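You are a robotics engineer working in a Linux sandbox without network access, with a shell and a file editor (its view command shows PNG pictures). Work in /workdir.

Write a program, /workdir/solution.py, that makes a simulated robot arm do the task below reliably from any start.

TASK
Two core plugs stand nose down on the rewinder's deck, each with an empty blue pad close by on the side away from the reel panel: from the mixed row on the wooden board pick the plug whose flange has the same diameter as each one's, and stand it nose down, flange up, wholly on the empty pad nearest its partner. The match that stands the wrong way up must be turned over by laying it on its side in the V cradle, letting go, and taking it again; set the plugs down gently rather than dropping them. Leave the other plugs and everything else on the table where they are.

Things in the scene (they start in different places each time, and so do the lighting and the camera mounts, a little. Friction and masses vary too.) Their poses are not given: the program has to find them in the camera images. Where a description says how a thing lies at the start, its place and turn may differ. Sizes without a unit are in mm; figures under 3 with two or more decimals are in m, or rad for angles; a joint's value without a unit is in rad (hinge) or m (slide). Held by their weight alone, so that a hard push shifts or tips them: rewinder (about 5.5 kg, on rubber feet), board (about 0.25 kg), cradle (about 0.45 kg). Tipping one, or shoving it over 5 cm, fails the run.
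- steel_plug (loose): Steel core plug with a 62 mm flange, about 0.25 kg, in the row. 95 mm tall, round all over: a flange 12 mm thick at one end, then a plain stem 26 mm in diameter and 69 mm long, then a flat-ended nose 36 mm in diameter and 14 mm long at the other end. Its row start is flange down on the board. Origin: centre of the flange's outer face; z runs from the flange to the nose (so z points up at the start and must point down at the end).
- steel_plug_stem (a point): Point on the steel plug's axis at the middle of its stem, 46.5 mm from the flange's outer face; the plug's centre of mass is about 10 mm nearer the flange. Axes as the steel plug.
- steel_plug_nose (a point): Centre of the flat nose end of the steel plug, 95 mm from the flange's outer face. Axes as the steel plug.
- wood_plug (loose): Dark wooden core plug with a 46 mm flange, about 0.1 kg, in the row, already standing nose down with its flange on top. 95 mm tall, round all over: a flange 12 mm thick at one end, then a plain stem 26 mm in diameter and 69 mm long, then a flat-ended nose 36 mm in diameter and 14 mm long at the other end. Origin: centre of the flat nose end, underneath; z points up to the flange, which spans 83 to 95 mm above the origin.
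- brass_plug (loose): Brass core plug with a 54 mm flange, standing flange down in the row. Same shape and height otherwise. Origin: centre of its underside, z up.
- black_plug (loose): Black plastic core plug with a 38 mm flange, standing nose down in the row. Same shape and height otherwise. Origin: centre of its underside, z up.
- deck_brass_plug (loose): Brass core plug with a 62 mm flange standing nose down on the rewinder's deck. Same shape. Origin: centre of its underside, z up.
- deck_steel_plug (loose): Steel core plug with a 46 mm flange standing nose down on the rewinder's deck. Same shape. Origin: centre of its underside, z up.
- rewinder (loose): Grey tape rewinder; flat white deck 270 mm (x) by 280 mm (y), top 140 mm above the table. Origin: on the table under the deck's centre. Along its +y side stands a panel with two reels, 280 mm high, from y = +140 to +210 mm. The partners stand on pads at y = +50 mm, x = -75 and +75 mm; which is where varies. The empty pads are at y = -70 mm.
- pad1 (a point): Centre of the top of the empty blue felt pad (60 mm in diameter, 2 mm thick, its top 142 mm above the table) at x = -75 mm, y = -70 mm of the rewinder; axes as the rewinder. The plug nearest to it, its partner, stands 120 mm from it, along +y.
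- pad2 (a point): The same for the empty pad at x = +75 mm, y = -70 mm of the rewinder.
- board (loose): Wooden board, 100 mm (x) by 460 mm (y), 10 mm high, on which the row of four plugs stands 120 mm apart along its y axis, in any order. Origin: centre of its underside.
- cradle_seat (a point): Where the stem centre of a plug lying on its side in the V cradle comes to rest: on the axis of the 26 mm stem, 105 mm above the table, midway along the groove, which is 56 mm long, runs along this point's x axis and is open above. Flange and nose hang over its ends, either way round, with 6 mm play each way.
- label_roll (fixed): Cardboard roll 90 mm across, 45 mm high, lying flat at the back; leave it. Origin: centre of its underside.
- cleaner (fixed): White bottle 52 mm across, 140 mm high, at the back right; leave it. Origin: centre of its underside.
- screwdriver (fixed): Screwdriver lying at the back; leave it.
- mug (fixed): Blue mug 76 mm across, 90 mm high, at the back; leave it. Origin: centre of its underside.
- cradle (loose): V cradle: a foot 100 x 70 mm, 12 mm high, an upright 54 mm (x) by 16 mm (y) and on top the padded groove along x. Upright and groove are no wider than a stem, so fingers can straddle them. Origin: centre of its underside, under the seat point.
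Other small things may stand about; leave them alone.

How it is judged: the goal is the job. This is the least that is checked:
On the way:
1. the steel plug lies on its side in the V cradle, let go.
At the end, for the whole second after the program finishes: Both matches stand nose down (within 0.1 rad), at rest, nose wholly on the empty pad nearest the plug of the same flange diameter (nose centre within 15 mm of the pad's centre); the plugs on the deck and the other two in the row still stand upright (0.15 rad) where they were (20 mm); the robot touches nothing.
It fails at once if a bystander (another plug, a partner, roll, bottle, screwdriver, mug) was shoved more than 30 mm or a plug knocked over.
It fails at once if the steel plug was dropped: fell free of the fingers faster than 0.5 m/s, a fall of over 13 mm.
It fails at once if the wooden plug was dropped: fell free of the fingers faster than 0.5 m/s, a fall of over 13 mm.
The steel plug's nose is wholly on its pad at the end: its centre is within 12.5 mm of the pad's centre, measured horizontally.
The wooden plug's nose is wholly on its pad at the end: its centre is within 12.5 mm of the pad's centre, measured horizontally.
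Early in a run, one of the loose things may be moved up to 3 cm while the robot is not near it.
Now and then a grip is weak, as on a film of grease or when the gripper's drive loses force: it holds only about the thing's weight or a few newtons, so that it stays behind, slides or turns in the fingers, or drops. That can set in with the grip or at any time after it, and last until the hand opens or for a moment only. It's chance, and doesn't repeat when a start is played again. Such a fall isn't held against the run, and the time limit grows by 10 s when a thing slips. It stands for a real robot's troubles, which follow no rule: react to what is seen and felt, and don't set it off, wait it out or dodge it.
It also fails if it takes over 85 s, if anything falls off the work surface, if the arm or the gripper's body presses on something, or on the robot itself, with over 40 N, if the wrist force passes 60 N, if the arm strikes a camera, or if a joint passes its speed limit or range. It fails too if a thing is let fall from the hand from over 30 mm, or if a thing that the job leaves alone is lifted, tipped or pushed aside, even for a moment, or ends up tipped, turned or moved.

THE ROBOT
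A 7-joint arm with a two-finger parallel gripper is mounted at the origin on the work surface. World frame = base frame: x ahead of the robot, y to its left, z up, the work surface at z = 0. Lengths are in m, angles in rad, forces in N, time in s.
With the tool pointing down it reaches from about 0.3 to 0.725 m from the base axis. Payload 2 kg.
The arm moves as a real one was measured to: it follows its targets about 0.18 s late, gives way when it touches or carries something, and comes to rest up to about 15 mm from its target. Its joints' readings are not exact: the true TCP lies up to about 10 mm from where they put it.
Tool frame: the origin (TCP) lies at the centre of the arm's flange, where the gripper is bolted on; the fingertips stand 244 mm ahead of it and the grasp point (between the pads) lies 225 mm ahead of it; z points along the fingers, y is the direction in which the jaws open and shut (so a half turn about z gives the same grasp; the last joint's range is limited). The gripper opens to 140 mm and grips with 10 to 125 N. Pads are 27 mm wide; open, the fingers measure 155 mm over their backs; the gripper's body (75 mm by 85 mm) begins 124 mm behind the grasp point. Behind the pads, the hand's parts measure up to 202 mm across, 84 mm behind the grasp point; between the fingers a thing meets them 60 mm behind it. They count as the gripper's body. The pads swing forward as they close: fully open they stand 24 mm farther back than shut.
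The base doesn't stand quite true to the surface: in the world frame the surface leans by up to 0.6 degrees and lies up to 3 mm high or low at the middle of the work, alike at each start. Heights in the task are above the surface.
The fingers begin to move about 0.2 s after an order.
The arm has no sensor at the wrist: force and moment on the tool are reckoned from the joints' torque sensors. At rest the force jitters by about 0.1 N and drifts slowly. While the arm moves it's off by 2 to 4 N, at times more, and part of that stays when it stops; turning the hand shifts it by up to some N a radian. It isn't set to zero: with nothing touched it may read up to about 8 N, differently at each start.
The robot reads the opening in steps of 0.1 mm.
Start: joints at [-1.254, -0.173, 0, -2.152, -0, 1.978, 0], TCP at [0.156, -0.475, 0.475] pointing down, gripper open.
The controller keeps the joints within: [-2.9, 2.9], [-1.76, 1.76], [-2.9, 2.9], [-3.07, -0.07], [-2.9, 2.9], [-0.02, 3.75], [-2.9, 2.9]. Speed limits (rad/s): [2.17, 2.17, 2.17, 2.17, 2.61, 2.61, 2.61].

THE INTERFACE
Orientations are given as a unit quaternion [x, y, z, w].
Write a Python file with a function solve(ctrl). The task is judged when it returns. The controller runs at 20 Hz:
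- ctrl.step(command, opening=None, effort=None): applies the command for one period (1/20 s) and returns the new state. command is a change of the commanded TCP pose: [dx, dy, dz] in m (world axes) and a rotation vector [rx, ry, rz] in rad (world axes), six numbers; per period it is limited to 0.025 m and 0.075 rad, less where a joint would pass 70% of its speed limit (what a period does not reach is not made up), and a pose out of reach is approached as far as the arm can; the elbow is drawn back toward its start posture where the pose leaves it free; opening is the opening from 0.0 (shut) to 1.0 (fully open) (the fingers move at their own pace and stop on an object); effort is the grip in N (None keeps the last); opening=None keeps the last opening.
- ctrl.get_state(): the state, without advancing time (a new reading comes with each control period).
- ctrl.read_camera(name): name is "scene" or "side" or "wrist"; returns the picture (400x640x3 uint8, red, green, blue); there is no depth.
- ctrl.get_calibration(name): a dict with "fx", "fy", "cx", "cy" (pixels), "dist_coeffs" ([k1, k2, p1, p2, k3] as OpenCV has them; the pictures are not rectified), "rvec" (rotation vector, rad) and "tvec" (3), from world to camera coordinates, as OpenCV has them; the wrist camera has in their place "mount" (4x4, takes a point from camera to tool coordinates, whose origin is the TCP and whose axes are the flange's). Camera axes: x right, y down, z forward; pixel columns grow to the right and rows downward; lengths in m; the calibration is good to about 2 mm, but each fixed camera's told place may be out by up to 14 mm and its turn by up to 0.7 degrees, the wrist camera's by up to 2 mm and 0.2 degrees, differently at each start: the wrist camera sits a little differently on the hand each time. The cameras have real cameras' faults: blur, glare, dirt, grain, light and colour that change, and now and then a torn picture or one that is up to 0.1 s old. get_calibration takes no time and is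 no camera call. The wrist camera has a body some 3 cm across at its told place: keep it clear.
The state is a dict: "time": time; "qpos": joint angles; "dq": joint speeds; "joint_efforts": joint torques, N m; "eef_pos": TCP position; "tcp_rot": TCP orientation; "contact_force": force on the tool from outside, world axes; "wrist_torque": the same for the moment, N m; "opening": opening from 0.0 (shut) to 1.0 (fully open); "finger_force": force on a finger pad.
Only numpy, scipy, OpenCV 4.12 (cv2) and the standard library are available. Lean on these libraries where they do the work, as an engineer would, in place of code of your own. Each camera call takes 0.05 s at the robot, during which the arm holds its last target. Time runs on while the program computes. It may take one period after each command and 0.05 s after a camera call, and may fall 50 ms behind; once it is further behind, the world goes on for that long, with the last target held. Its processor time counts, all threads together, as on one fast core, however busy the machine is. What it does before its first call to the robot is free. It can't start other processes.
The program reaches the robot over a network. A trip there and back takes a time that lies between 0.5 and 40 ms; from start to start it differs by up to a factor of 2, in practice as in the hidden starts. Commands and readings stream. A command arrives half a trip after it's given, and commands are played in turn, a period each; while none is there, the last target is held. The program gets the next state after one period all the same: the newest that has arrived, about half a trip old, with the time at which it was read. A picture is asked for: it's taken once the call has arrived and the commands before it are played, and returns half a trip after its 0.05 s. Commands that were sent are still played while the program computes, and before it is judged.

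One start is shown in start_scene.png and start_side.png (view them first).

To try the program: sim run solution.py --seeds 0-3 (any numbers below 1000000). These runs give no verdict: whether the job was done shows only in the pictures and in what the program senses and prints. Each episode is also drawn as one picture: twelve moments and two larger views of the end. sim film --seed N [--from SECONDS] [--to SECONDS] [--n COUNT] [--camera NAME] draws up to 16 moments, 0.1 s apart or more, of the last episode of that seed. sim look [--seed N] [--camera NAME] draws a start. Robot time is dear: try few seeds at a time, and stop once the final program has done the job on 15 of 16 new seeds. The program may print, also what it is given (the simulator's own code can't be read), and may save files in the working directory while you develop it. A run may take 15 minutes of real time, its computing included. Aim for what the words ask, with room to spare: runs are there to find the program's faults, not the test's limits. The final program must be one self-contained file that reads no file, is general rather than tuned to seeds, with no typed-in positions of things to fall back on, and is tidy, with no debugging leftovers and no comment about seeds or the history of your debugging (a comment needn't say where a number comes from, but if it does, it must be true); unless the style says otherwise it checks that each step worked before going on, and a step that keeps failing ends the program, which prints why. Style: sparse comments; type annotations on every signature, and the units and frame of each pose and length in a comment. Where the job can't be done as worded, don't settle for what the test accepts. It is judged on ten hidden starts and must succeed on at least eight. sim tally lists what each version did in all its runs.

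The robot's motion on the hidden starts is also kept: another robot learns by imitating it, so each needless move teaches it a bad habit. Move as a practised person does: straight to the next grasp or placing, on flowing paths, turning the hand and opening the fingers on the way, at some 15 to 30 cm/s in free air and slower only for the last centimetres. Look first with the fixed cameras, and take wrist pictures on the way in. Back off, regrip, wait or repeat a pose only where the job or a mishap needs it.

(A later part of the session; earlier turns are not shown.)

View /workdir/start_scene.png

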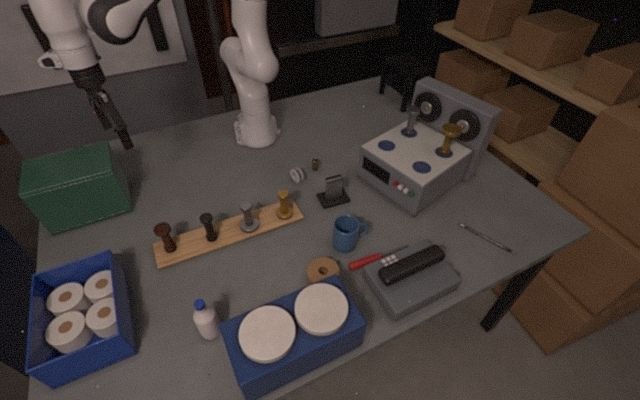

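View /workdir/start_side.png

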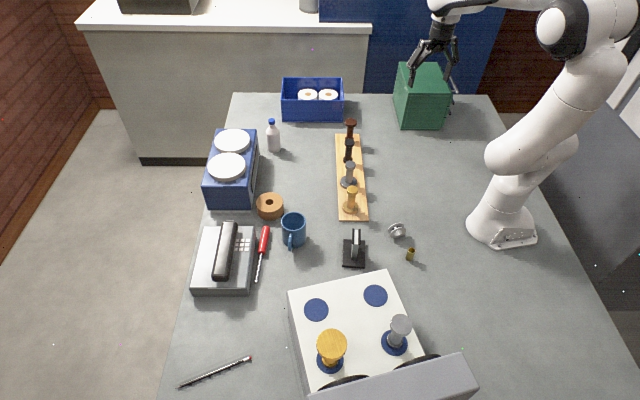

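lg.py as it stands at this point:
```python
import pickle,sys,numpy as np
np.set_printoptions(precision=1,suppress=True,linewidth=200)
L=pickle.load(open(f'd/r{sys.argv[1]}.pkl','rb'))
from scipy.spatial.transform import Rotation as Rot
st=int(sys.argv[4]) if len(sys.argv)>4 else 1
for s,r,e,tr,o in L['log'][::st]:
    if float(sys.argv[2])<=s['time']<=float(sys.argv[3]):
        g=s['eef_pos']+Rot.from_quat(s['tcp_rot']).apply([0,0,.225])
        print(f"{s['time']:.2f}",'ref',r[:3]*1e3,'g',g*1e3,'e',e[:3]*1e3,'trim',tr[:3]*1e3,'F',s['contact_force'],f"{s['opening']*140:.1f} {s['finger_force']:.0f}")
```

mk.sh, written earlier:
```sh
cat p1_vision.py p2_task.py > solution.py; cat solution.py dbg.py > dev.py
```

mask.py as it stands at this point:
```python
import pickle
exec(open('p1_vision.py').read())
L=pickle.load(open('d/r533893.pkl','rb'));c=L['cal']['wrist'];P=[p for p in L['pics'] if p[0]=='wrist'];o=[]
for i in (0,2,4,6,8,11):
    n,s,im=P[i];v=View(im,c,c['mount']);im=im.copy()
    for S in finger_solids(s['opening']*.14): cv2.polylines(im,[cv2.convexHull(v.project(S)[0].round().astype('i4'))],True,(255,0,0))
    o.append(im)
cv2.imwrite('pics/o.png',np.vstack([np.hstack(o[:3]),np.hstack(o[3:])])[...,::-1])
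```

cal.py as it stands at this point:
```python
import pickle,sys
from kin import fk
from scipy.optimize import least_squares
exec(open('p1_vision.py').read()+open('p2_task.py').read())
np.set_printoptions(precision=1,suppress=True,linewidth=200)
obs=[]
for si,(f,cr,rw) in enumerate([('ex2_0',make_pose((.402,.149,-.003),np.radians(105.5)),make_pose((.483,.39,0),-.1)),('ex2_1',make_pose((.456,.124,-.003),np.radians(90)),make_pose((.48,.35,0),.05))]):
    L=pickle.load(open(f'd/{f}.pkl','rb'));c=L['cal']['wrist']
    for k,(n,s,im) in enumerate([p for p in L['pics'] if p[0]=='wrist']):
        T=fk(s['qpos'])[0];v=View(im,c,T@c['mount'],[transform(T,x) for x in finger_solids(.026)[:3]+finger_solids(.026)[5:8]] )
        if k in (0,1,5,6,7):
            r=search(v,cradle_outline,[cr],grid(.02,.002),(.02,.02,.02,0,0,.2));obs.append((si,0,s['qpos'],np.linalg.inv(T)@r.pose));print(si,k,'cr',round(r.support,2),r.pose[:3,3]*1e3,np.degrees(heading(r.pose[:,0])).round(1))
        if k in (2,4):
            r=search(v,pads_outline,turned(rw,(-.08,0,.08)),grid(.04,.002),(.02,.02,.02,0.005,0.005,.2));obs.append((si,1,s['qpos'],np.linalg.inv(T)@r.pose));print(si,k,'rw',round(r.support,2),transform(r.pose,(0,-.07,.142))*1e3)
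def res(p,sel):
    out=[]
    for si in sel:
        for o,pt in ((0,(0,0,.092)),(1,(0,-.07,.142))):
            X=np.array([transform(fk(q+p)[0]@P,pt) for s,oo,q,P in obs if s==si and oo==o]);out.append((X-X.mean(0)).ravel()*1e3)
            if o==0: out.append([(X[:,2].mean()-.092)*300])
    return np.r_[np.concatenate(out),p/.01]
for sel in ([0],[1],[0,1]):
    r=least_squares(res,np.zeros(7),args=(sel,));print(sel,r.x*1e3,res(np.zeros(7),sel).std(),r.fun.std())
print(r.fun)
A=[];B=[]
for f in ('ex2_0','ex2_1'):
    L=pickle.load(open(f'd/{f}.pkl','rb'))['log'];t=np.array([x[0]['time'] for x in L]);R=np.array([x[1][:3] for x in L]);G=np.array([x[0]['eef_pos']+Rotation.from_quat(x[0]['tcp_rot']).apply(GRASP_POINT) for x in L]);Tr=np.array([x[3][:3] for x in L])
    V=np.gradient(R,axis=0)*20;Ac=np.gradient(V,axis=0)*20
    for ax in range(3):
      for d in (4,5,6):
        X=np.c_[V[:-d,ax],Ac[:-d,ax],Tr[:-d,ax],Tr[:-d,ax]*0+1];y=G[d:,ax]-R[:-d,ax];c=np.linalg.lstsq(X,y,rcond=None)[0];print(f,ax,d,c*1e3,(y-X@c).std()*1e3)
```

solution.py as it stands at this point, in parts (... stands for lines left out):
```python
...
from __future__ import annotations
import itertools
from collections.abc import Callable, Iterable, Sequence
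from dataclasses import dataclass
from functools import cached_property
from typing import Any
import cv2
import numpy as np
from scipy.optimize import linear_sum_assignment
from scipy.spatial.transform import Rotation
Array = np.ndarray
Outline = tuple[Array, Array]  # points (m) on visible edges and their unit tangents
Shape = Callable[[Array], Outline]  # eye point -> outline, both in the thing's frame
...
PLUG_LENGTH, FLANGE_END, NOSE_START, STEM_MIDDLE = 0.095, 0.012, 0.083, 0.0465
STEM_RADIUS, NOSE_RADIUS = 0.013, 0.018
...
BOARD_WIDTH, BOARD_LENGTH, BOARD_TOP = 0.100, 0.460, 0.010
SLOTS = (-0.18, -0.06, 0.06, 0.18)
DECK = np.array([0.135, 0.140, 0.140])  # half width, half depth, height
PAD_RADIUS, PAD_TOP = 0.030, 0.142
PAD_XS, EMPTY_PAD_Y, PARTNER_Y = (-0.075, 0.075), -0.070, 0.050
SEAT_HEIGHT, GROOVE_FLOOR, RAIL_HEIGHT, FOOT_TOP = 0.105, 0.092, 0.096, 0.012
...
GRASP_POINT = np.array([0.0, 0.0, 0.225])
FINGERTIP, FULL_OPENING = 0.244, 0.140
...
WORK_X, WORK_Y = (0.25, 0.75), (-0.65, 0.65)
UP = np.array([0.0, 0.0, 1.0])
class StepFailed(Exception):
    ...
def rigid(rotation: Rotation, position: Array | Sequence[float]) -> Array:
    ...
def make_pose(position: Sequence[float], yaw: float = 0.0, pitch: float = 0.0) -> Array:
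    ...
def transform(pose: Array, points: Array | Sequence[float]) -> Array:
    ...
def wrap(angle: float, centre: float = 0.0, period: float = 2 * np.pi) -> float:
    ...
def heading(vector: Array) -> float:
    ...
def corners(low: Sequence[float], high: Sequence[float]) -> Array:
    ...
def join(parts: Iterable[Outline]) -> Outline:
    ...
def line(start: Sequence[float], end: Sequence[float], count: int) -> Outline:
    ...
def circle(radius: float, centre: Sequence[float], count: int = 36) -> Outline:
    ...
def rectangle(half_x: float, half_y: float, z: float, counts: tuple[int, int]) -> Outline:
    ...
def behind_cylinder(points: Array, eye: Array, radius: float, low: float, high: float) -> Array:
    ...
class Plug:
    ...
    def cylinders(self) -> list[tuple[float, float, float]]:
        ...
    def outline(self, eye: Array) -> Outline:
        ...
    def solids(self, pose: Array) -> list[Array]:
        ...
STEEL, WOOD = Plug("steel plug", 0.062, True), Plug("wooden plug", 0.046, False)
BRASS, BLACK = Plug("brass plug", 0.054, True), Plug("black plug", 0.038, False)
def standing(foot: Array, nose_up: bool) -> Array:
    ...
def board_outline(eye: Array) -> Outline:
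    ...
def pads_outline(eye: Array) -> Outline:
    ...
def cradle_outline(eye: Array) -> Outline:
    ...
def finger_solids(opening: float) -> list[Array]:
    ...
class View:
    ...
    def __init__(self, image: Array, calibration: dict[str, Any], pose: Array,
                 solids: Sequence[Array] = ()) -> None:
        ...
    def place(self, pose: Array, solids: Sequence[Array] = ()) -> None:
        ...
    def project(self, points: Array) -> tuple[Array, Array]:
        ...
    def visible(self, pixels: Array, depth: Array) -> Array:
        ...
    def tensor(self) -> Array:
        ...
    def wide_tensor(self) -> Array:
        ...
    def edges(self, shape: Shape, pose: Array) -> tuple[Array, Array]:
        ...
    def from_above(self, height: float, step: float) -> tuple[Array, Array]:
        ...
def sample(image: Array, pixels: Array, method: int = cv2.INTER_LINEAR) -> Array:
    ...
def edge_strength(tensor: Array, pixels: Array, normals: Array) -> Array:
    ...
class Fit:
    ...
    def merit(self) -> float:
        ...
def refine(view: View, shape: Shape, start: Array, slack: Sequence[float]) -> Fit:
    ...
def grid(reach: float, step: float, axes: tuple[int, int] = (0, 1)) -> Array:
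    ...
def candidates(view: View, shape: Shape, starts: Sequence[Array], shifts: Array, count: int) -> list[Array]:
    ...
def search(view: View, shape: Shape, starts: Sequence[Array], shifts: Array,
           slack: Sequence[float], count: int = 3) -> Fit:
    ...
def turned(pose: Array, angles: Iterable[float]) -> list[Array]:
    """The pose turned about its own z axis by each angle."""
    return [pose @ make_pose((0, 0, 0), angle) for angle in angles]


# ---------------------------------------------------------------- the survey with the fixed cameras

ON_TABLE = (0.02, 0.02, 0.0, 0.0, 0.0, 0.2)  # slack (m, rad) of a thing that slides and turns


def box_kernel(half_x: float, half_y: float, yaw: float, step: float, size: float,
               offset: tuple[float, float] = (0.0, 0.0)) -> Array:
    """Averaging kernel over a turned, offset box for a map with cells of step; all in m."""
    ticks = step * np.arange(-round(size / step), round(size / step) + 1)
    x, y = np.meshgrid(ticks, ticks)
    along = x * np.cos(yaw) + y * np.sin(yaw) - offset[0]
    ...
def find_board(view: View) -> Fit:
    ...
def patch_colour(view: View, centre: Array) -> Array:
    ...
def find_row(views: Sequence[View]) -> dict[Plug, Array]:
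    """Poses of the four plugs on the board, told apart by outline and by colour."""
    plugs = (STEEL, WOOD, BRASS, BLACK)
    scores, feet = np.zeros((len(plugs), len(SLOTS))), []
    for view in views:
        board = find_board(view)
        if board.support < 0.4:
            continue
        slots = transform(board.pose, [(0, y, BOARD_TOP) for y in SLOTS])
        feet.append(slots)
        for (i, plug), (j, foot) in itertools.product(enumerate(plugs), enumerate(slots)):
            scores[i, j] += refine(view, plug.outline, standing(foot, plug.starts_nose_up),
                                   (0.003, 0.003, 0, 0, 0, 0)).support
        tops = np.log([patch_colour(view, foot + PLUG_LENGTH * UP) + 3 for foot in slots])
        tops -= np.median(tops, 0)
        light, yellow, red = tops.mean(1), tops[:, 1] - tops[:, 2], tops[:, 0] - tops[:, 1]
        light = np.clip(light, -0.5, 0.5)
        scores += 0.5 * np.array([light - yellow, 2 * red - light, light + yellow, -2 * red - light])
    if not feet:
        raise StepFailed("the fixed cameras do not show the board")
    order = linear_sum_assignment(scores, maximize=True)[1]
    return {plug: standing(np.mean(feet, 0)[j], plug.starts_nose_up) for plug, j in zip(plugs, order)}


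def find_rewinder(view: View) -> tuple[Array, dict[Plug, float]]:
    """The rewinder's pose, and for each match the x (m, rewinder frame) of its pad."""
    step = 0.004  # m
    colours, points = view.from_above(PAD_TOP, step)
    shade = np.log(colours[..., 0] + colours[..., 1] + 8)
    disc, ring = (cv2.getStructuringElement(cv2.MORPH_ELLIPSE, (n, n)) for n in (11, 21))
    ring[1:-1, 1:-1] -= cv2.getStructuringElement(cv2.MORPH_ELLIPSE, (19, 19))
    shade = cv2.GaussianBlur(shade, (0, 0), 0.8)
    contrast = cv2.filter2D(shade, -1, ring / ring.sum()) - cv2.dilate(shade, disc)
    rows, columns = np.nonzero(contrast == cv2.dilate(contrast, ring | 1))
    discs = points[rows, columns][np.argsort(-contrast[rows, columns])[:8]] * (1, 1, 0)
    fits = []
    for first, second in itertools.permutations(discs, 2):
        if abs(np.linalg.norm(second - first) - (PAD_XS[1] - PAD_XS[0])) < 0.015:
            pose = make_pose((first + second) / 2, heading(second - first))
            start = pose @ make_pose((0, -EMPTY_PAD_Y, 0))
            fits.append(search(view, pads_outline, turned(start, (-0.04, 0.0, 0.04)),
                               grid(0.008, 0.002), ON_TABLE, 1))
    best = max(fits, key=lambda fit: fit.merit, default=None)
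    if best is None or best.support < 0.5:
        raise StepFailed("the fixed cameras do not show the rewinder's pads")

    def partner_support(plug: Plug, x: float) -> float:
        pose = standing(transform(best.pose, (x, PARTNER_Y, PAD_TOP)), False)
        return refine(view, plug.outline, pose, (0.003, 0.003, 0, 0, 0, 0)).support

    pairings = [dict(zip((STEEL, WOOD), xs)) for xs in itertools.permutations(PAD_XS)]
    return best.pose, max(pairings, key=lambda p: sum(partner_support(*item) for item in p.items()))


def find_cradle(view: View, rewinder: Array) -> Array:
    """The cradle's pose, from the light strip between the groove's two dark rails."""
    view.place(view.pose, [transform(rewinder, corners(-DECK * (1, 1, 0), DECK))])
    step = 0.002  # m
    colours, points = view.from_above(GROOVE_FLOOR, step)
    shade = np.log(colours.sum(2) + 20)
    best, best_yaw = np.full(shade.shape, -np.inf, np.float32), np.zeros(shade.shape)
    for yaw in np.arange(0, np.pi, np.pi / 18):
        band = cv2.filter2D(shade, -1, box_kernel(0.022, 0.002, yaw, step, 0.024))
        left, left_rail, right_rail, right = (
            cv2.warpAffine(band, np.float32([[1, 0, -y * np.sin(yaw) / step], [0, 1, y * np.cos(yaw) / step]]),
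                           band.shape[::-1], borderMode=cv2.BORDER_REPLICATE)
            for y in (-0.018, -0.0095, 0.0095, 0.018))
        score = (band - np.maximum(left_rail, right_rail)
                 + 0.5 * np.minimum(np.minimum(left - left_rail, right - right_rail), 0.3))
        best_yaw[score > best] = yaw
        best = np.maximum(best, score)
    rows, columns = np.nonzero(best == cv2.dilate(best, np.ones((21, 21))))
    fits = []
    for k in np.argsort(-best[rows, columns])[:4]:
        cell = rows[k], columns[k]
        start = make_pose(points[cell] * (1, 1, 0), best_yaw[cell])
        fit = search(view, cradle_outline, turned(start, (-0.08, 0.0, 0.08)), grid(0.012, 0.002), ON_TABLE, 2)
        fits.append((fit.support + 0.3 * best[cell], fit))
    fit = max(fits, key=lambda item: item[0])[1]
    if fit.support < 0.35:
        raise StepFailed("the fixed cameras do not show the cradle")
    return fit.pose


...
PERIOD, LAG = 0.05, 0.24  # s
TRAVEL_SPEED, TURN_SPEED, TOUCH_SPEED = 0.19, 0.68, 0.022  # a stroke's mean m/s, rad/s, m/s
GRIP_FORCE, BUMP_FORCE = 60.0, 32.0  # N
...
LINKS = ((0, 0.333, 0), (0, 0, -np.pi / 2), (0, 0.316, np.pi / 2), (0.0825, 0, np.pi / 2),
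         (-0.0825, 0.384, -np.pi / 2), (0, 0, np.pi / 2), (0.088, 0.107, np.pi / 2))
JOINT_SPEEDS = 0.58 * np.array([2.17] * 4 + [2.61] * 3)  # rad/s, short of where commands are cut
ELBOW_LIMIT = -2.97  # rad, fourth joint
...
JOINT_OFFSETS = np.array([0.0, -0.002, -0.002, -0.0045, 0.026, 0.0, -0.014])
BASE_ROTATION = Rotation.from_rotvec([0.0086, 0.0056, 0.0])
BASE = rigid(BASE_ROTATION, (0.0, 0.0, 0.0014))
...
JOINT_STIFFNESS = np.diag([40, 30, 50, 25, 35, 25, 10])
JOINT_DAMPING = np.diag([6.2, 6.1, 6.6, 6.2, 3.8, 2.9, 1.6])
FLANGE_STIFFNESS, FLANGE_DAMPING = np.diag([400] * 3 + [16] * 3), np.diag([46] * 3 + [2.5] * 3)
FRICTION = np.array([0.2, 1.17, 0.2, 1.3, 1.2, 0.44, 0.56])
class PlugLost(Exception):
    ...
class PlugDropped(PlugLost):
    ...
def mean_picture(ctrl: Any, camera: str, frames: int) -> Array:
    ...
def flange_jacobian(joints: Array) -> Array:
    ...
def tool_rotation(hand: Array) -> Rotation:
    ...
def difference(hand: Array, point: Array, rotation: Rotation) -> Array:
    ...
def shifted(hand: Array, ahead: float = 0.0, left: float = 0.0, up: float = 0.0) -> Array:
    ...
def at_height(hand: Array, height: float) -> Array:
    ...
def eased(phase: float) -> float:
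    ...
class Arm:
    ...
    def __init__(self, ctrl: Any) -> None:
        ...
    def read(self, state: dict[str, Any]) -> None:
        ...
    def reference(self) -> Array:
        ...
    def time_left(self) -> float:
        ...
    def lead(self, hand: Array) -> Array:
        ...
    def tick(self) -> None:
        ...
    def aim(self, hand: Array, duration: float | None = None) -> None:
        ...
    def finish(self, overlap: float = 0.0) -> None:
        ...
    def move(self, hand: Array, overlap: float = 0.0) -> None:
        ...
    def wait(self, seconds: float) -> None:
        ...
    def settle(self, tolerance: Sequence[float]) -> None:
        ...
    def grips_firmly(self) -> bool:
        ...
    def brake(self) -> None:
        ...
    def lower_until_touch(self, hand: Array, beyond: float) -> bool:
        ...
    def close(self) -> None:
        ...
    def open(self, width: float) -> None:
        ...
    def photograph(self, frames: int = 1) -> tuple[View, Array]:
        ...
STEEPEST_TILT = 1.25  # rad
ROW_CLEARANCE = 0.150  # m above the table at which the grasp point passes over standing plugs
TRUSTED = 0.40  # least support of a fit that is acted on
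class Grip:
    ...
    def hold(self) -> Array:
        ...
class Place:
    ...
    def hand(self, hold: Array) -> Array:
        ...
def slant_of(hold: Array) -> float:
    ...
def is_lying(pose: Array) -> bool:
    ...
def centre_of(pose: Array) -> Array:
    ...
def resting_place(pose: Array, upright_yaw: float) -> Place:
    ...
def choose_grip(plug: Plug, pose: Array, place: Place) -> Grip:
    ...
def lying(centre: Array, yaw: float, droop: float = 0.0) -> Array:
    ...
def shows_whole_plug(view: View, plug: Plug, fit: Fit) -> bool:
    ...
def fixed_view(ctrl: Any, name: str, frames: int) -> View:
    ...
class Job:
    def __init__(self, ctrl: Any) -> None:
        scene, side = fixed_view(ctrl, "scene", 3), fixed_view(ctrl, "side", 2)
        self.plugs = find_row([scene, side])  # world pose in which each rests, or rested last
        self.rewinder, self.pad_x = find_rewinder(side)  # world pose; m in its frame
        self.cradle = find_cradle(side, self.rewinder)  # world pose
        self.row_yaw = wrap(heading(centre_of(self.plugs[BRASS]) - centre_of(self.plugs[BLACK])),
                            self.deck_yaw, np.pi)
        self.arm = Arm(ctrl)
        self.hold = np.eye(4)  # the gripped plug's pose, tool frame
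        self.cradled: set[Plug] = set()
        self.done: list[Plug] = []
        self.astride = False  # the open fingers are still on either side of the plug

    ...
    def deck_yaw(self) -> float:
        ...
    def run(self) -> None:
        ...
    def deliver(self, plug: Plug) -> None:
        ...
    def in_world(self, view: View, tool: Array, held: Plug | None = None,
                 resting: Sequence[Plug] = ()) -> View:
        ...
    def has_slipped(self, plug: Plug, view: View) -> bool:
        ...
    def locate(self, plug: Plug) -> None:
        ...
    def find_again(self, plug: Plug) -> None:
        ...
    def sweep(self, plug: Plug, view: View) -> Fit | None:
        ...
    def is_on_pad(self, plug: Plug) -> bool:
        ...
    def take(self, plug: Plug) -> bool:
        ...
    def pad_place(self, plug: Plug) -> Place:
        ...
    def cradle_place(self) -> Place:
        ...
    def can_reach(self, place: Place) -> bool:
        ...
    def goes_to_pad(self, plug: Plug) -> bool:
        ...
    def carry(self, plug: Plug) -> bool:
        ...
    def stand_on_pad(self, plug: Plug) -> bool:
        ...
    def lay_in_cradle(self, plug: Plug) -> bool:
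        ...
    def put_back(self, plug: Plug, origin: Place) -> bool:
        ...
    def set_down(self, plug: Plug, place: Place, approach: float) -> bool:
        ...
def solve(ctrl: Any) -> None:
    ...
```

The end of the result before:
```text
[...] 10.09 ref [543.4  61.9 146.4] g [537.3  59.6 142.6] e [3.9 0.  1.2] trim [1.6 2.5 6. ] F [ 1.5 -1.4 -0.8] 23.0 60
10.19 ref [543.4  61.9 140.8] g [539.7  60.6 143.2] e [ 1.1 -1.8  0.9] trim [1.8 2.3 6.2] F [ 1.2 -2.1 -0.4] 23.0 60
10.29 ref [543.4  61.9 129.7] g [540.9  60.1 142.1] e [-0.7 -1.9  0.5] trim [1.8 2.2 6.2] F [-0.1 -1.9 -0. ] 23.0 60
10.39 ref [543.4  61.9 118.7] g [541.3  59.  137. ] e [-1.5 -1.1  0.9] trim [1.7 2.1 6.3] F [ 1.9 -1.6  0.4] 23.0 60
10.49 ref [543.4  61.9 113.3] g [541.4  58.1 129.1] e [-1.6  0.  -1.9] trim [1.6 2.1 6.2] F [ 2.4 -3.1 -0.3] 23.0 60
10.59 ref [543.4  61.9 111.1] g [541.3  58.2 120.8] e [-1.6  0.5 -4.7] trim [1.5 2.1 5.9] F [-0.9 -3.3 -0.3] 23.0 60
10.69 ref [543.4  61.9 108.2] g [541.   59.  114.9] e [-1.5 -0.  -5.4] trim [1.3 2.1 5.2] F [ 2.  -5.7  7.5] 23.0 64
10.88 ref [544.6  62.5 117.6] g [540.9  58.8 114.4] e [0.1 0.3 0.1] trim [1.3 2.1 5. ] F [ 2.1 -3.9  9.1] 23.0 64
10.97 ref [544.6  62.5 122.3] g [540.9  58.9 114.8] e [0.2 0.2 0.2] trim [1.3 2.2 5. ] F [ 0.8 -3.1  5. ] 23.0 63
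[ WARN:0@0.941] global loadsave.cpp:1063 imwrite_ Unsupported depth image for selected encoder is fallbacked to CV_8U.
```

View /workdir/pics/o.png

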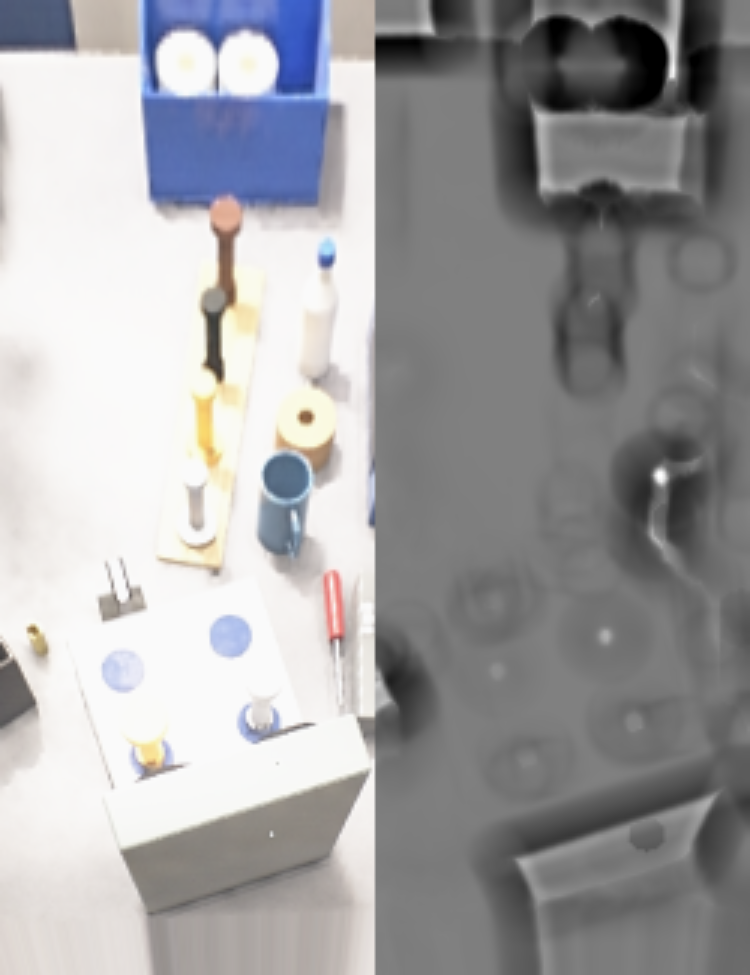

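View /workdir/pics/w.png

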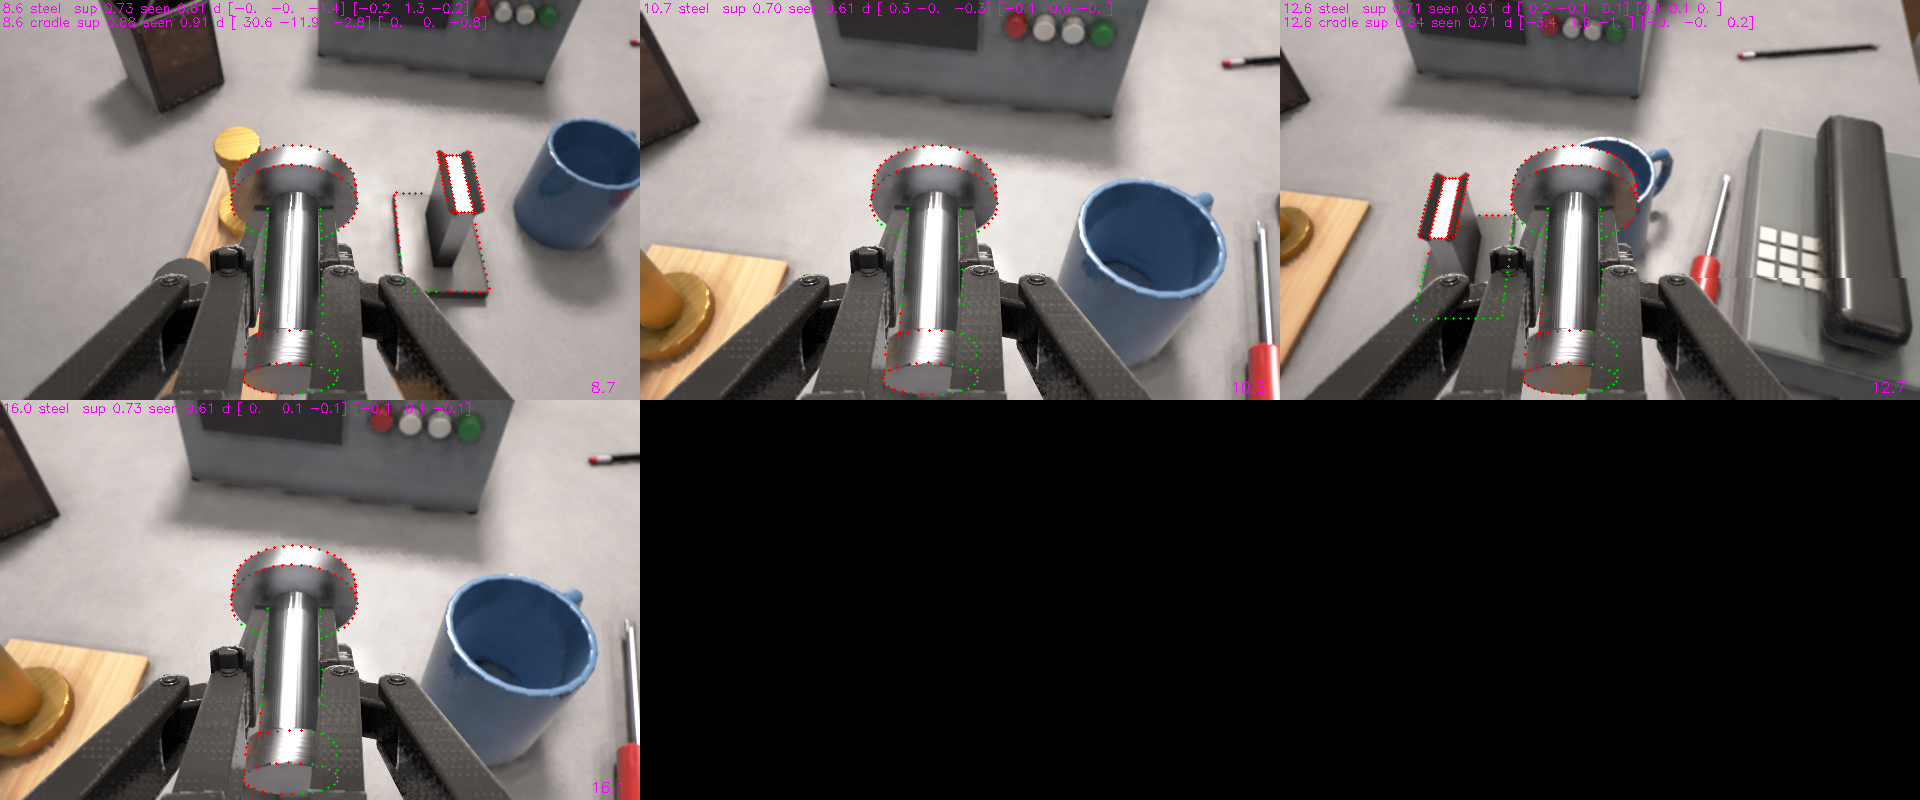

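```bash
cd /workdir && export OMP_NUM_THREADS=1 OPENBLAS_NUM_THREADS=1; grep -A22 "seed 106:" log2.txt | tail -14| cut -c1-200;  python3 lg.py 525615 12.5 16.3 4; sim film --seed 106 --from 10.4 --to 16.4 --n 4 --camera scene >/dev/null; grep -h lower_until log1.txt | cut -c1-170 | awk 'NR%3==1'
```

```text
    10.7 steel  sup 0.70 seen 0.61 d [ 0.3 -0.  -0.3] [-0.1  0.6 -0. ] at [-16.3  -1.3 259.4] 0.05s
    The steel plug did not come to rest rightly; lifting it again.
    12.6 steel  sup 0.71 seen 0.61 d [ 0.2 -0.1  0.1] [0.1 0.1 0. ] at [-16.4  -1.4 259.7] 0.04s
    12.6 cradle sup 0.84 seen 0.71 d [-3.4  1.8 -1. ] [-0.  -0.   0.2] at [543.9  55.8  -3.7] 0.04s
    16.0 lower_until_touch -> (np.True_, array([ 1.9, -0.8,  3.6])) width 23.0 ff 61 F [ 1.6 -3.7  8.1] err [-1.9  0.9 -2.8] q [-0.6  0.6  0.3 -1.8  0.6  1.7  0.8]
    16.0 steel  sup 0.73 seen 0.61 d [ 0.   0.1 -0.1] [-0.1  0.1 -0.1] at [-16.3  -1.2 259.6] 0.05s
    18.0 steel  sup 0.74 seen 1.00 d [ 0.8 -0.5 -1.1] [-0.7 -0.2 -0.2] at [533.8  99.2 103.7] 0.07s
    19.4 close -> None width 22.7 ff 62 F [ 1.3  0.6 -2.1] err [-1.6  1.1 -1.5] q [ 0.2  0.2  0.2 -2.2 -0.8  2.2  2.2]
    20.0 steel  sup 0.72 seen 0.69 d [ 0.6  0.2 -0.9] [ 0.1 -0.1 -0.2] at [-47.   -1.1 201.6] 0.04s
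    22.6 steel  sup 0.81 seen 0.68 d [0.7 0.1 1.7] [-0.1  0.1  0.1] at [-46.2  -1.  203.3] 0.05s
    22.6 pads_o sup 0.92 seen 0.53 d [ 5.4 -2.6  3.8] [ 0.1 -0.  -0.7] at [490.9 430.6   3.8] 0.03s
    24.6 lower_until_touch -> (np.True_, array([ 1.4,  3.6, -4.1])) width 22.7 ff 62 F [-1.6 -4.5  6.1] err [-1.5 -3.6 -9.2] q [ 0.4 -0.  -0.1 -2.4  1.3  2.1  0.8]
    24.6 steel  sup 0.79 seen 0.67 d [ 0.1 -0.1  0.8] [-0.1 -0.1  0.2] at [-46.1  -1.1 204.1] 0.03s
    25.6 pads_o sup 0.95 seen 0.71 d [ 0.9 -4.5  2.5] [ 0. -0. -0.] at [491.8 426.1   6.3] 0.04s
12.57 ref [666.4  -8.  183.7] g [656.1  -9.1 179.8] e [ 9.1 -5.5  4. ] trim [ 7.8 -4.4  9.1] F [ 1.1 -1.  -1.3] 23.0 60
12.86 ref [663.5  -6.4 182.8] g [663.1 -14.8 186.4] e [ 1.   2.9 -6.2] trim [ 9.1 -4.1  7.6] F [-0.2 -1.4  0.3] 23.0 60
13.06 ref [638.6   7.7 175.4] g [662.3 -12.6 181.5] e [-0.7  2.5 -2.9] trim [ 9.1 -3.7  6.9] F [ 1.9 -1.3 -0.4] 23.0 60
13.26 ref [597.5  31.  163.1] g [654.4  -6.6 176.3] e [-14.7   8.1  -2.6] trim [ 8.5 -3.3  6.8] F [ 3.  -1.1 -0.3] 23.0 60
13.46 ref [558.3  53.2 151.3] g [639.7  -0.5 174.1] e [-41.2  24.5 -12.1] trim [ 6.7 -2.3  6.3] F [ 1.3 -2.1 -0.4] 23.0 60
13.66 ref [540.7  63.2 146. ] g [621.5   9.1 170.3] e [-64.4  39.3 -21.1] trim [2.1 0.5 4.8] F [ 1.8 -3.2  0.1] 23.0 60
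13.86 ref [539.9  63.7 145.8] g [600.1  23.9 163.3] e [-67.1  38.9 -21.9] trim [-12.8   9.3  -0. ] F [ 1.5 -1.5  0.2] 23.0 60
14.06 ref [539.9  63.7 145.8] g [573.3  43.5 153.3] e [-44.4  21.9 -13.2] trim [-33.9  20.7  -6.6] F [ 2.  -2.2 -0.9] 23.0 60
14.26 ref [539.9  63.7 145.8] g [539.7  66.5 141.5] e [-12.7  -0.2  -1.8] trim [-44.   24.   -9.1] F [ 1.9 -2.7 -1. ] 23.0 60
14.46 ref [539.9  63.7 145.8] g [501.1  85.4 129.9] e [ 25.7 -22.4  10.6] trim [-39.6  18.2  -6.7] F [-2.2 -0.5 -1.1] 23.0 60
14.66 ref [539.9  63.7 145.8] g [494.2  83.9 130.4] e [ 42.6 -25.1  12.6] trim [-23.5   8.   -1.5] F [ 0.8 -1.4 -0.9] 23.0 60
14.86 ref [539.9  63.7 145.8] g [504.7  72.6 134.4] e [ 34.7 -15.1  10.2] trim [-8.   0.2  3.1] F [ 1.1 -1.4  0.4] 23.0 60
15.06 ref [539.9  63.7 145.8] g [518.6  63.4 142.4] e [20.6 -4.6  2.3] trim [ 2.3 -3.1  5.3] F [ 0.5 -3.3 -1. ] 23.0 60
15.26 ref [539.9  63.7 139.9] g [529.2  59.6 144.7] e [ 8.9  0.4 -1.9] trim [ 6.9 -3.5  5. ] F [ 1.1 -2.6 -0.3] 23.0 60
15.46 ref [539.9  63.7 117.8] g [534.9  59.1 135.4] e [1.8 1.5 1.1] trim [ 7.6 -3.3  4.9] F [ 0.3 -1.9 -0.2] 23.0 60
15.66 ref [539.9  63.7 110.2] g [536.   59.5 118. ] e [ 0.2  0.9 -2.8] trim [ 7.7 -3.1  4.7] F [ 1.4 -2.2 -0.5] 23.0 60
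15.86 ref [539.9  63.7 103.9] g [537.8  59.3 109. ] e [-1.5  0.9 -2.8] trim [ 7.5 -3.   4.3] F [ 2.5 -2.9  5.7] 23.0 61
16.15 ref [541.8  62.9 111.4] g [538.   59.5 108.6] e [-0.  0. -0.] trim [ 7.3 -2.9  4.3] F [ 1.3 -2.8  8.1] 23.0 61
    10.6 lower_until_touch -> (np.True_, array([ 0. ,  0.5, -0.2])) width 23.3 ff 62 F [-6.9  4.2 11.6] err [ 0.2 -0.5 -2.3] q [-0.6 -0.   0.1 -2.6  1.1  2.   0.6]
    10.7 lower_until_touch -> (np.True_, array([ 0.4,  0.8, -0.5])) width 23.3 ff 62 F [-5.8 -2.6  1.9] err [-0.2 -0.7 -7.1] q [-0.6  0.2  0.2 -2.3  0.8  1.9  0.6]
    11.1 lower_until_touch -> (np.True_, array([-0.9, -0.2, -0. ])) width 23.2 ff 61 F [-4.4  0.6  4.5] err [ 0.9  0.2 -4.2] q [-0.5  0.3  0.2 -2.2  0.7  1.8  0.6]
    11.4 lower_until_touch -> (np.True_, array([-0.5, -0.5, -1.2])) width 23.3 ff 60 F [-3.7  0.3  3.7] err [ 0.7  0.5 -3. ] q [-0.7  0.2  0.4 -2.3  0.7  1.9  0.6]
```

```bash
cd /workdir && cat grab.py; sim run grab.py --seeds 200-229 | tail -3; ls d/g* | wc -l
```

```text
import numpy as np, cv2, pickle, time, os
def solve(ctrl):
    s=ctrl.get_state()
    d={'s':s}
    for n in ('scene','side','wrist'):
        d[n]=[ctrl.read_camera(n) for _ in range(3)]
        d[n+'_c']=ctrl.get_calibration(n)
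    k=len(os.listdir('/workdir/d'))
    print(k,s,{n:d[n+'_c'] for n in ('scene','side','wrist')})
    pickle.dump(d,open(f'/workdir/d/g{time.time():.3f}.pkl','wb'))
           [ 0.00000000e+00,  0.00000000e+00,  0.00000000e+00,
             1.00000000e+00]])}}
30 run
42
```

```bash
cd /workdir && export OMP_NUM_THREADS=1 OPENBLAS_NUM_THREADS=1; cat > sv.py <<'E'
import pickle,glob,numpy as np
def scenes():
    S={}
    for f in sorted(glob.glob('d/g*.pkl')):
        d=pickle.load(open(f,'rb'));S[f"{d['side_c']['tvec'][0]*1e6:.0f}"]={n:(np.mean(d[n],0).astype('f4'),d[n+'_c']) for n in('scene','side')}
    for f in sorted(glob.glob('d/r*.pkl')):
        L=pickle.load(open(f,'rb'))
        S[f[3:9]]={n:(np.mean([p[2] for p in L['pics'] if p[0]==n],0).astype('f4'),L['cal'][n]) for n in('scene','side')}
    return S
if __name__=='__main__':
    import cv2
    S=scenes();pickle.dump(S,open('scenes.pkl','wb'));print(len(S))
    for n in('scene','side'): print(n,np.sort([np.median(s[n][0]) for s in S.values()]).round())
    K=sorted(S,key=lambda k:np.median(S[k]['side'][0]));K=K[:4]+K[-4:]
    J=sorted(S,key=lambda k:np.median(S[k]['scene'][0]));J=J[:2]+J[-2:]
    T=[S[k]['side'][0] for k in K]+[S[k]['scene'][0] for k in J]
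    cv2.imwrite('pics/o.png',cv2.resize(np.vstack([np.hstack(T[i:i+4]) for i in(0,4,8)])[...,::-1].astype('u1'),None,fx=.75,fy=.75))
E
python3 sv.py
```

View /workdir/pics/o.png

```text
70
scene [16. 18. 19. 19. 19. 20. 21. 22. 22. 22. 23. 23. 23. 23. 24. 24. 25. 26.
 26. 26. 27. 28. 28. 30. 30. 30. 31. 31. 32. 32. 32. 32. 33. 33. 34. 34.
 35. 36. 36. 40. 40. 41. 41. 42. 42. 44. 44. 46. 47. 47. 47. 48. 48. 48.
 49. 49. 52. 53. 53. 55. 55. 56. 56. 56. 56. 58. 60. 61. 68. 75.]
side [ 84.  86.  91.  92.  93.  94.  95.  98.  98. 100. 100. 104. 110. 111.
 111. 112. 114. 114. 116. 117. 117. 117. 118. 118. 119. 124. 124. 124.
 124. 125. 125. 126. 127. 128. 128. 128. 128. 128. 129. 132. 132. 133.
 134. 135. 136. 136. 136. 136. 137. 137. 138. 138. 140. 140. 141. 142.
 144. 146. 148. 148. 154. 154. 170. 173. 174. 184. 192. 194. 199. 206.]
```

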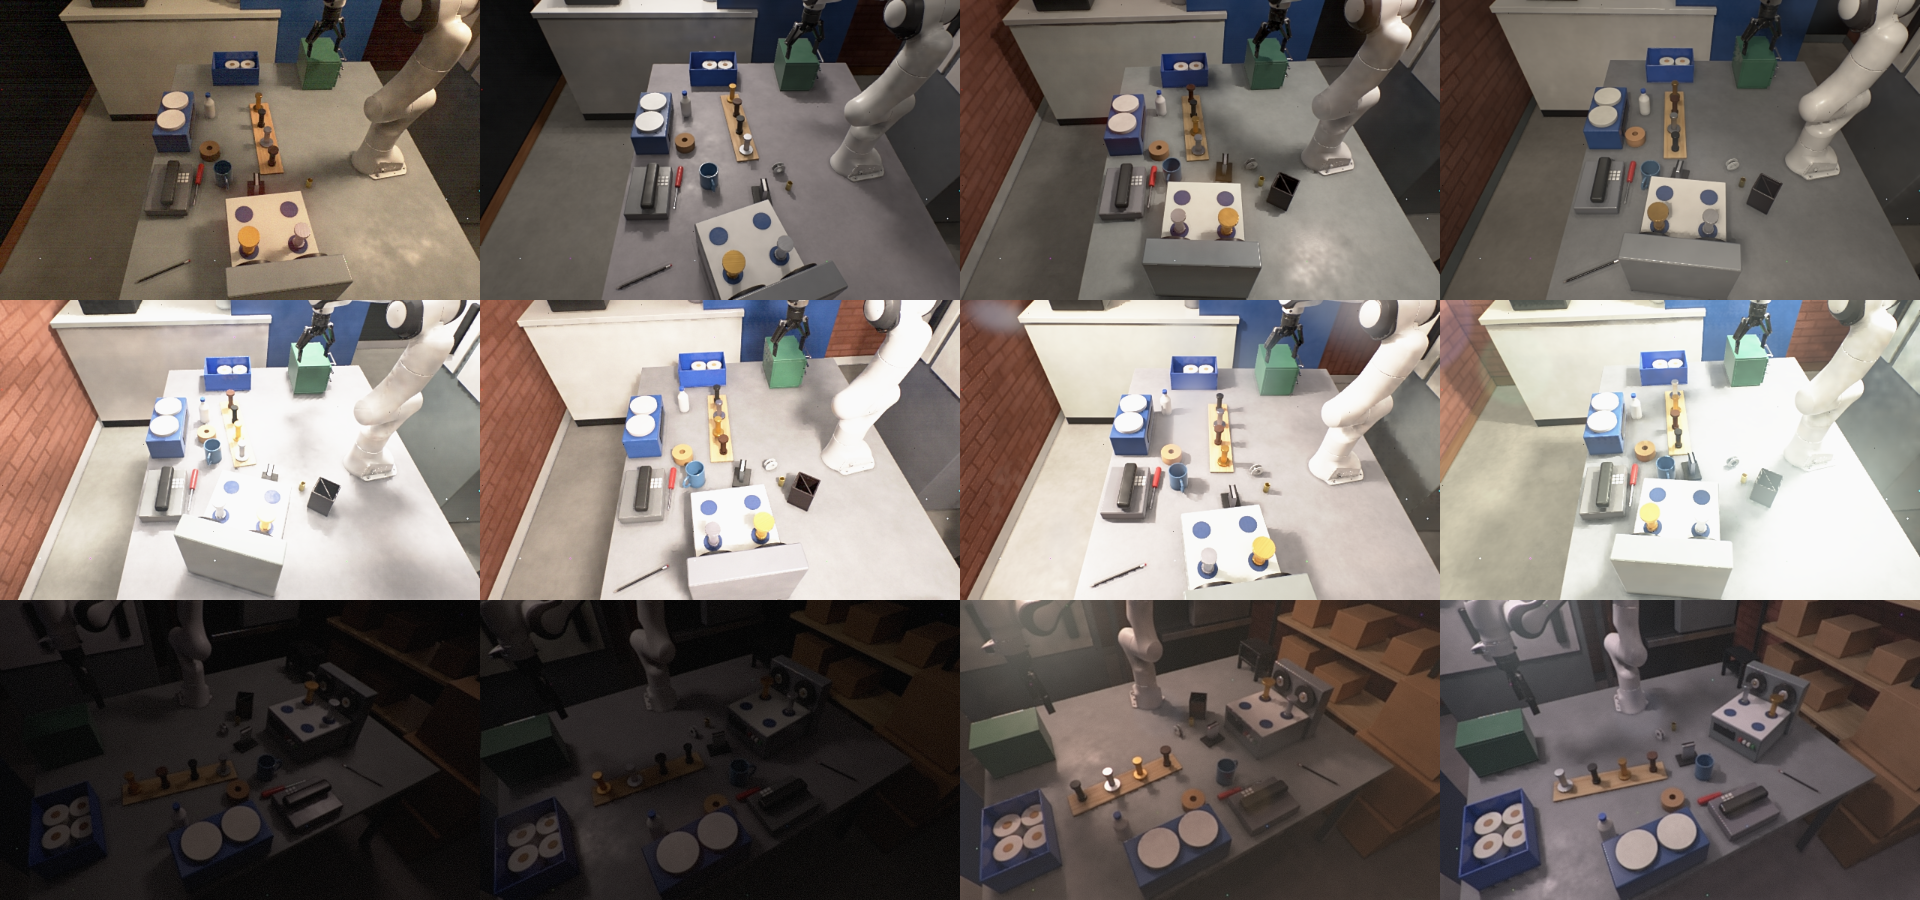

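```bash
cd /workdir && export OMP_NUM_THREADS=1 OPENBLAS_NUM_THREADS=1; python3 - <<'E'
s=open('p1_vision.py').read()
a=s.index("def find_rewinder");b=s.index("def find_cradle")
s=s[:a]+'''def find_pads(view: View) -> Fit:
    """The rewinder's pose, from two dark discs on an evenly light deck."""
    step = 0.004  # m
    colours, points = view.from_above(PAD_TOP, step)
    shade = cv2.GaussianBlur(np.log(colours[..., 0] + colours[..., 1] + 8), (0, 0), 0.8)
    disc, ring = (cv2.getStructuringElement(cv2.MORPH_ELLIPSE, (n, n)) for n in (11, 21))
    ring[1:-1, 1:-1] -= cv2.getStructuringElement(cv2.MORPH_ELLIPSE, (19, 19))
    around, squares = (cv2.filter2D(shade ** power, -1, ring / ring.sum()) for power in (1, 2))
    contrast = (around - cv2.dilate(shade, disc)) / (np.sqrt(abs(squares - around ** 2)) + 0.03)
    rows, columns = np.nonzero(contrast == cv2.dilate(contrast, ring | 1))
    discs = points[rows, columns][np.argsort(-contrast[rows, columns])[:6]] * (1, 1, 0)
    fits = [Fit(np.eye(4), 0.0, 0.0)]
    for first, second in itertools.permutations(discs, 2):
        if abs(np.linalg.norm(second - first) - (PAD_XS[1] - PAD_XS[0])) < 0.015:
            pose = make_pose((first + second) / 2, heading(second - first))
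            start = pose @ make_pose((0, -EMPTY_PAD_Y, 0))
            fits.append(search(view, pads_outline, turned(start, (-0.04, 0.0, 0.04)),
                               grid(0.008, 0.002), ON_TABLE, 1))
    return max(fits, key=lambda fit: fit.merit)


def find_rewinder(views: Sequence[View]) -> tuple[Array, dict[Plug, float]]:
    """The rewinder's pose, and for each match the x (m, rewinder frame) of its pad."""
    fits = [find_pads(view) for view in views]
    best = max(fits, key=lambda fit: fit.merit)
    if best.support < 0.5:
        raise StepFailed("the fixed cameras do not show the rewinder's pads")
    matches = (STEEL, WOOD)
    scores, poses = np.zeros((len(matches), len(PAD_XS))), []
    for view, fit in zip(views, fits):
        if np.linalg.norm(fit.pose[:3, 3] - best.pose[:3, 3]) > 0.05:
            continue
        poses.append(fit.pose)
        for j, x in enumerate(PAD_XS):
            foot = transform(fit.pose, (x, PARTNER_Y, PAD_TOP))
            for i, plug in enumerate(matches):
                scores[i, j] += refine(view, plug.outline, standing(foot, False), STANDING).support
            # The partner with the wider flange is the brass one.
            _, green, blue = np.log(patch_colour(view, foot + PLUG_LENGTH * UP) + 3)
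            scores[0, j] += 0.5 * (green - blue)
    order = linear_sum_assignment(scores, maximize=True)[1]
    return poses[-1], {plug: PAD_XS[j] for plug, j in zip(matches, order)}


'''+s[b:]
s=s.replace('''thing that slides and turns
''','''thing that slides and turns
STANDING = (0.003, 0.003, 0.0, 0.0, 0.0, 0.0)  # slack (m, rad) of a plug on a known spot
''')
x='''standing(foot, plug.starts_nose_up),
                                   (0.003, 0.003, 0, 0, 0, 0)).support'''
assert x in s
s=s.replace(x,"standing(foot, plug.starts_nose_up), STANDING).support")
open('p1_vision.py','w').write(s)
s=open('p2_task.py').read()
s=s.replace("find_rewinder(side)","find_rewinder([scene, side])")
open('p2_task.py','w').write(s)
E
sh mk.sh
cat > t3.py <<'E'
import pickle,time,sys
from multiprocessing import Pool
src=open('solution.py').read()
src=src.replace("    order = linear_sum","    M.append(float(np.diff(np.sort([scores[range(len(scores)),p].sum() for p in itertools.permutations(range(len(scores)))])[-2:])[0]))\n    order = linear_sum")
src=src.replace("        if board.support < 0.4","        M.append(board.support);B.append(board.pose[:2,3])\n        if board.support < 0.4")
src=src.replace("    if best.support < 0.5:","    M.extend([f.support for f in fits]+[np.linalg.norm(fits[0].pose[:3,3]-fits[1].pose[:3,3])*10])\n    if best.support < 0.5:")
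src=src.replace("    fit = max(fits, key=lambda item: item[0])[1]","    fit = max(fits, key=lambda item: item[0])[1];M.extend([fit.support,max(f[0] for f in fits)-max([0]+[f[0] for f in fits if np.linalg.norm(f[1].pose[:3,3]-fit.pose[:3,3])>.03])])")
M=[];B=[];exec(src);cv2.setNumThreads(1);np.set_printoptions(precision=2,suppress=True,linewidth=200)
S=pickle.load(open('scenes.pkl','rb'))
def view(im,c): return View(im,c,BASE@np.linalg.inv(rigid(Rotation.from_rotvec(np.ravel(c['rvec'])),np.ravel(c['tvec']))))
def one(k,aug):
    M.clear();B.clear();rng=np.random.default_rng(0);V=[]
    for n in('scene','side'):
        im,c=S[k][n];m=np.median(im)
        if aug==1 and n=='side': im=np.clip(im*195/m+15,0,255)
        if aug==2: im=np.clip(im*(16 if n=='scene' else 80)/m+rng.normal(0,2 if n=='scene' else 5,im.shape),0,255)
        V.append(view(im,c))
    t=time.process_time()
    try: row=find_row(V);rw,px=find_rewinder(V);cr=find_cradle(V[1],rw)
    except StepFailed as e: return str(e),list(M),0
    M.append(np.linalg.norm(B[0]-B[1])*10)
    return np.r_[row[STEEL][:2,3],row[WOOD][:2,3],rw[:2,3],px[STEEL],cr[:2,3],np.sin(2*heading(cr[:,0]))/10],list(M),time.process_time()-t
def f(k): return k,[one(k,a) for a in range(3)]
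R=Pool(8).map(f,S)
print('bs bsd rowM  ps psd pd*10 pairM  cr crM bd*10')
for a in range(3):
    A=np.array([r[a][1] for k,r in R if len(r[a][1])==10]);print(a,len(A),'min',A.min(0),'max',A.max(0),'p5',np.percentile(A,5,0),np.mean([r[a][2] for k,r in R]))
    for k,r in R:
        if isinstance(r[a][0],str) or isinstance(r[0][0],str): print('  ',k,r[a][0],np.array(r[a][1]));continue
        m=r[a][1]
        if abs(r[a][0]-r[0][0]).max()>.025 or (a==0 and (m[8]<.2 or m[2]<.5 or m[6]<.5 or m[9]>.5 or m[5]>.5)): print('  ',k,r[a][0]-r[0][0],np.array(m))
E
python3 t3.py
```

```text
bs bsd rowM  ps psd pd*10 pairM  cr crM bd*10
0 70 min [0.43 0.28 0.35 0.84 0.79 0.01 0.58 0.6  0.13 0.02] max [0.83 0.93 1.51 0.98 0.97 0.41 1.76 0.83 0.68 1.28] p5 [0.59 0.71 0.54 0.91 0.81 0.03 0.91 0.68 0.27 0.04] 0.9096572907285716
   539352 [0. 0. 0. 0. 0. 0. 0. 0. 0. 0.] [0.8  0.56 0.49 0.97 0.8  0.23 0.82 0.6  0.13 1.28]
   514443 [0. 0. 0. 0. 0. 0. 0. 0. 0. 0.] [0.68 0.28 0.61 0.95 0.81 0.27 0.58 0.76 0.21 0.98]
   539397 [0. 0. 0. 0. 0. 0. 0. 0. 0. 0.] [0.58 0.76 0.39 0.96 0.96 0.13 1.05 0.81 0.4  0.25]
   539604 [0. 0. 0. 0. 0. 0. 0. 0. 0. 0.] [0.82 0.7  0.35 0.96 0.97 0.3  1.43 0.78 0.37 0.54]
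1 70 min [0.43 0.21 0.02 0.84 0.   0.   0.29 0.51 0.04 0.02] max [0.83 0.88 1.45 0.98 0.95 6.6  1.6  0.84 0.58 3.18] p5 [0.59 0.28 0.07 0.91 0.   0.03 0.42 0.67 0.22 0.05] 0.8958297506857141
   538380 [ 0.   -0.05 -0.01  0.31 -0.   -0.    0.   -0.    0.   -0.  ] [0.71 0.57 0.33 0.94 0.89 0.11 1.19 0.8  0.46 1.02]
   573895 [-0.   -0.07  0.01  0.17  0.    0.    0.    0.    0.   -0.  ] [0.65 0.53 0.08 0.96 0.95 0.24 1.13 0.74 0.45 1.34]
   524360 [ 0.   -0.04 -0.    0.08  0.    0.    0.   -0.   -0.   -0.  ] [0.65 0.62 0.09 0.97 0.82 0.24 0.93 0.79 0.5  0.37]
   551256 [ 0.   -0.08 -0.    0.04 -0.    0.    0.   -0.   -0.   -0.  ] [0.78 0.52 0.47 0.97 0.83 0.18 1.2  0.75 0.36 1.56]
   518748 [ 0.   -0.    0.   -0.    0.04 -0.01  0.    0.    0.    0.  ] [0.67 0.61 1.03 0.92 0.   6.49 0.4  0.76 0.36 0.41]
   565378 [ 0.04 -0.3   0.01 -0.07 -0.   -0.    0.   -0.    0.    0.  ] [0.73 0.55 0.06 0.97 0.86 0.15 1.07 0.78 0.43 1.48]
   519234 [-0.   -0.   -0.   -0.    0.01  0.01  0.    0.24 -0.72 -0.01] [0.76 0.63 0.87 0.92 0.   6.48 0.47 0.51 0.04 0.14]
   539352 [ 0.01  0.06  0.01  0.06  0.01  0.02  0.    0.23 -0.58  0.04] [0.8  0.21 0.68 0.97 0.   6.6  0.44 0.53 0.26 1.34]
   557608 [-0.06 -0.4  -0.01 -0.04 -0.   -0.    0.    0.   -0.    0.  ] [0.72 0.59 0.02 0.9  0.87 0.22 1.11 0.79 0.49 0.61]
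   535130 [-0.01 -0.06 -0.01 -0.06 -0.    0.    0.    0.   -0.    0.  ] [0.66 0.53 0.25 0.94 0.86 0.09 1.16 0.76 0.35 1.21]
   527308 [-0.   -0.05 -0.   -0.05 -0.    0.    0.   -0.   -0.    0.  ] [0.82 0.44 0.4  0.97 0.89 0.19 0.94 0.7  0.24 1.19]
   514443 [ 0.    0.    0.    0.    0.03 -0.01  0.    0.3   0.01 -0.04] [0.68 0.28 0.61 0.95 0.53 1.69 0.55 0.62 0.15 0.97]
   531229 [ 0.   -0.03 -0.    0.09 -0.    0.    0.   -0.   -0.   -0.  ] [0.74 0.6  0.03 0.96 0.79 0.28 0.97 0.78 0.4  0.77]
   537123 [ 0.01 -0.29  0.   -0.05 -0.    0.    0.   -0.   -0.   -0.  ] [0.78 0.67 0.14 0.92 0.86 0.   1.2  0.75 0.22 0.99]
   556459 [ 0.02 -0.28  0.   -0.04 -0.    0.    0.   -0.    0.   -0.  ] [0.69 0.45 0.05 0.95 0.92 0.21 0.97 0.77 0.3  0.71]
2 70 min [0.31 0.27 0.3  0.82 0.57 0.01 0.56 0.46 0.1  0.02] max [0.74 0.89 1.48 0.97 0.96 0.41 1.66 0.8  0.66 1.35] p5 [0.45 0.53 0.53 0.89 0.77 0.03 0.79 0.64 0.26 0.05] 0.9050567149000001
   539352 [ 0.01  0.06  0.01  0.06 -0.    0.    0.   -0.    0.   -0.  ] [0.74 0.37 0.61 0.96 0.57 0.23 0.61 0.46 0.1  1.35]
```

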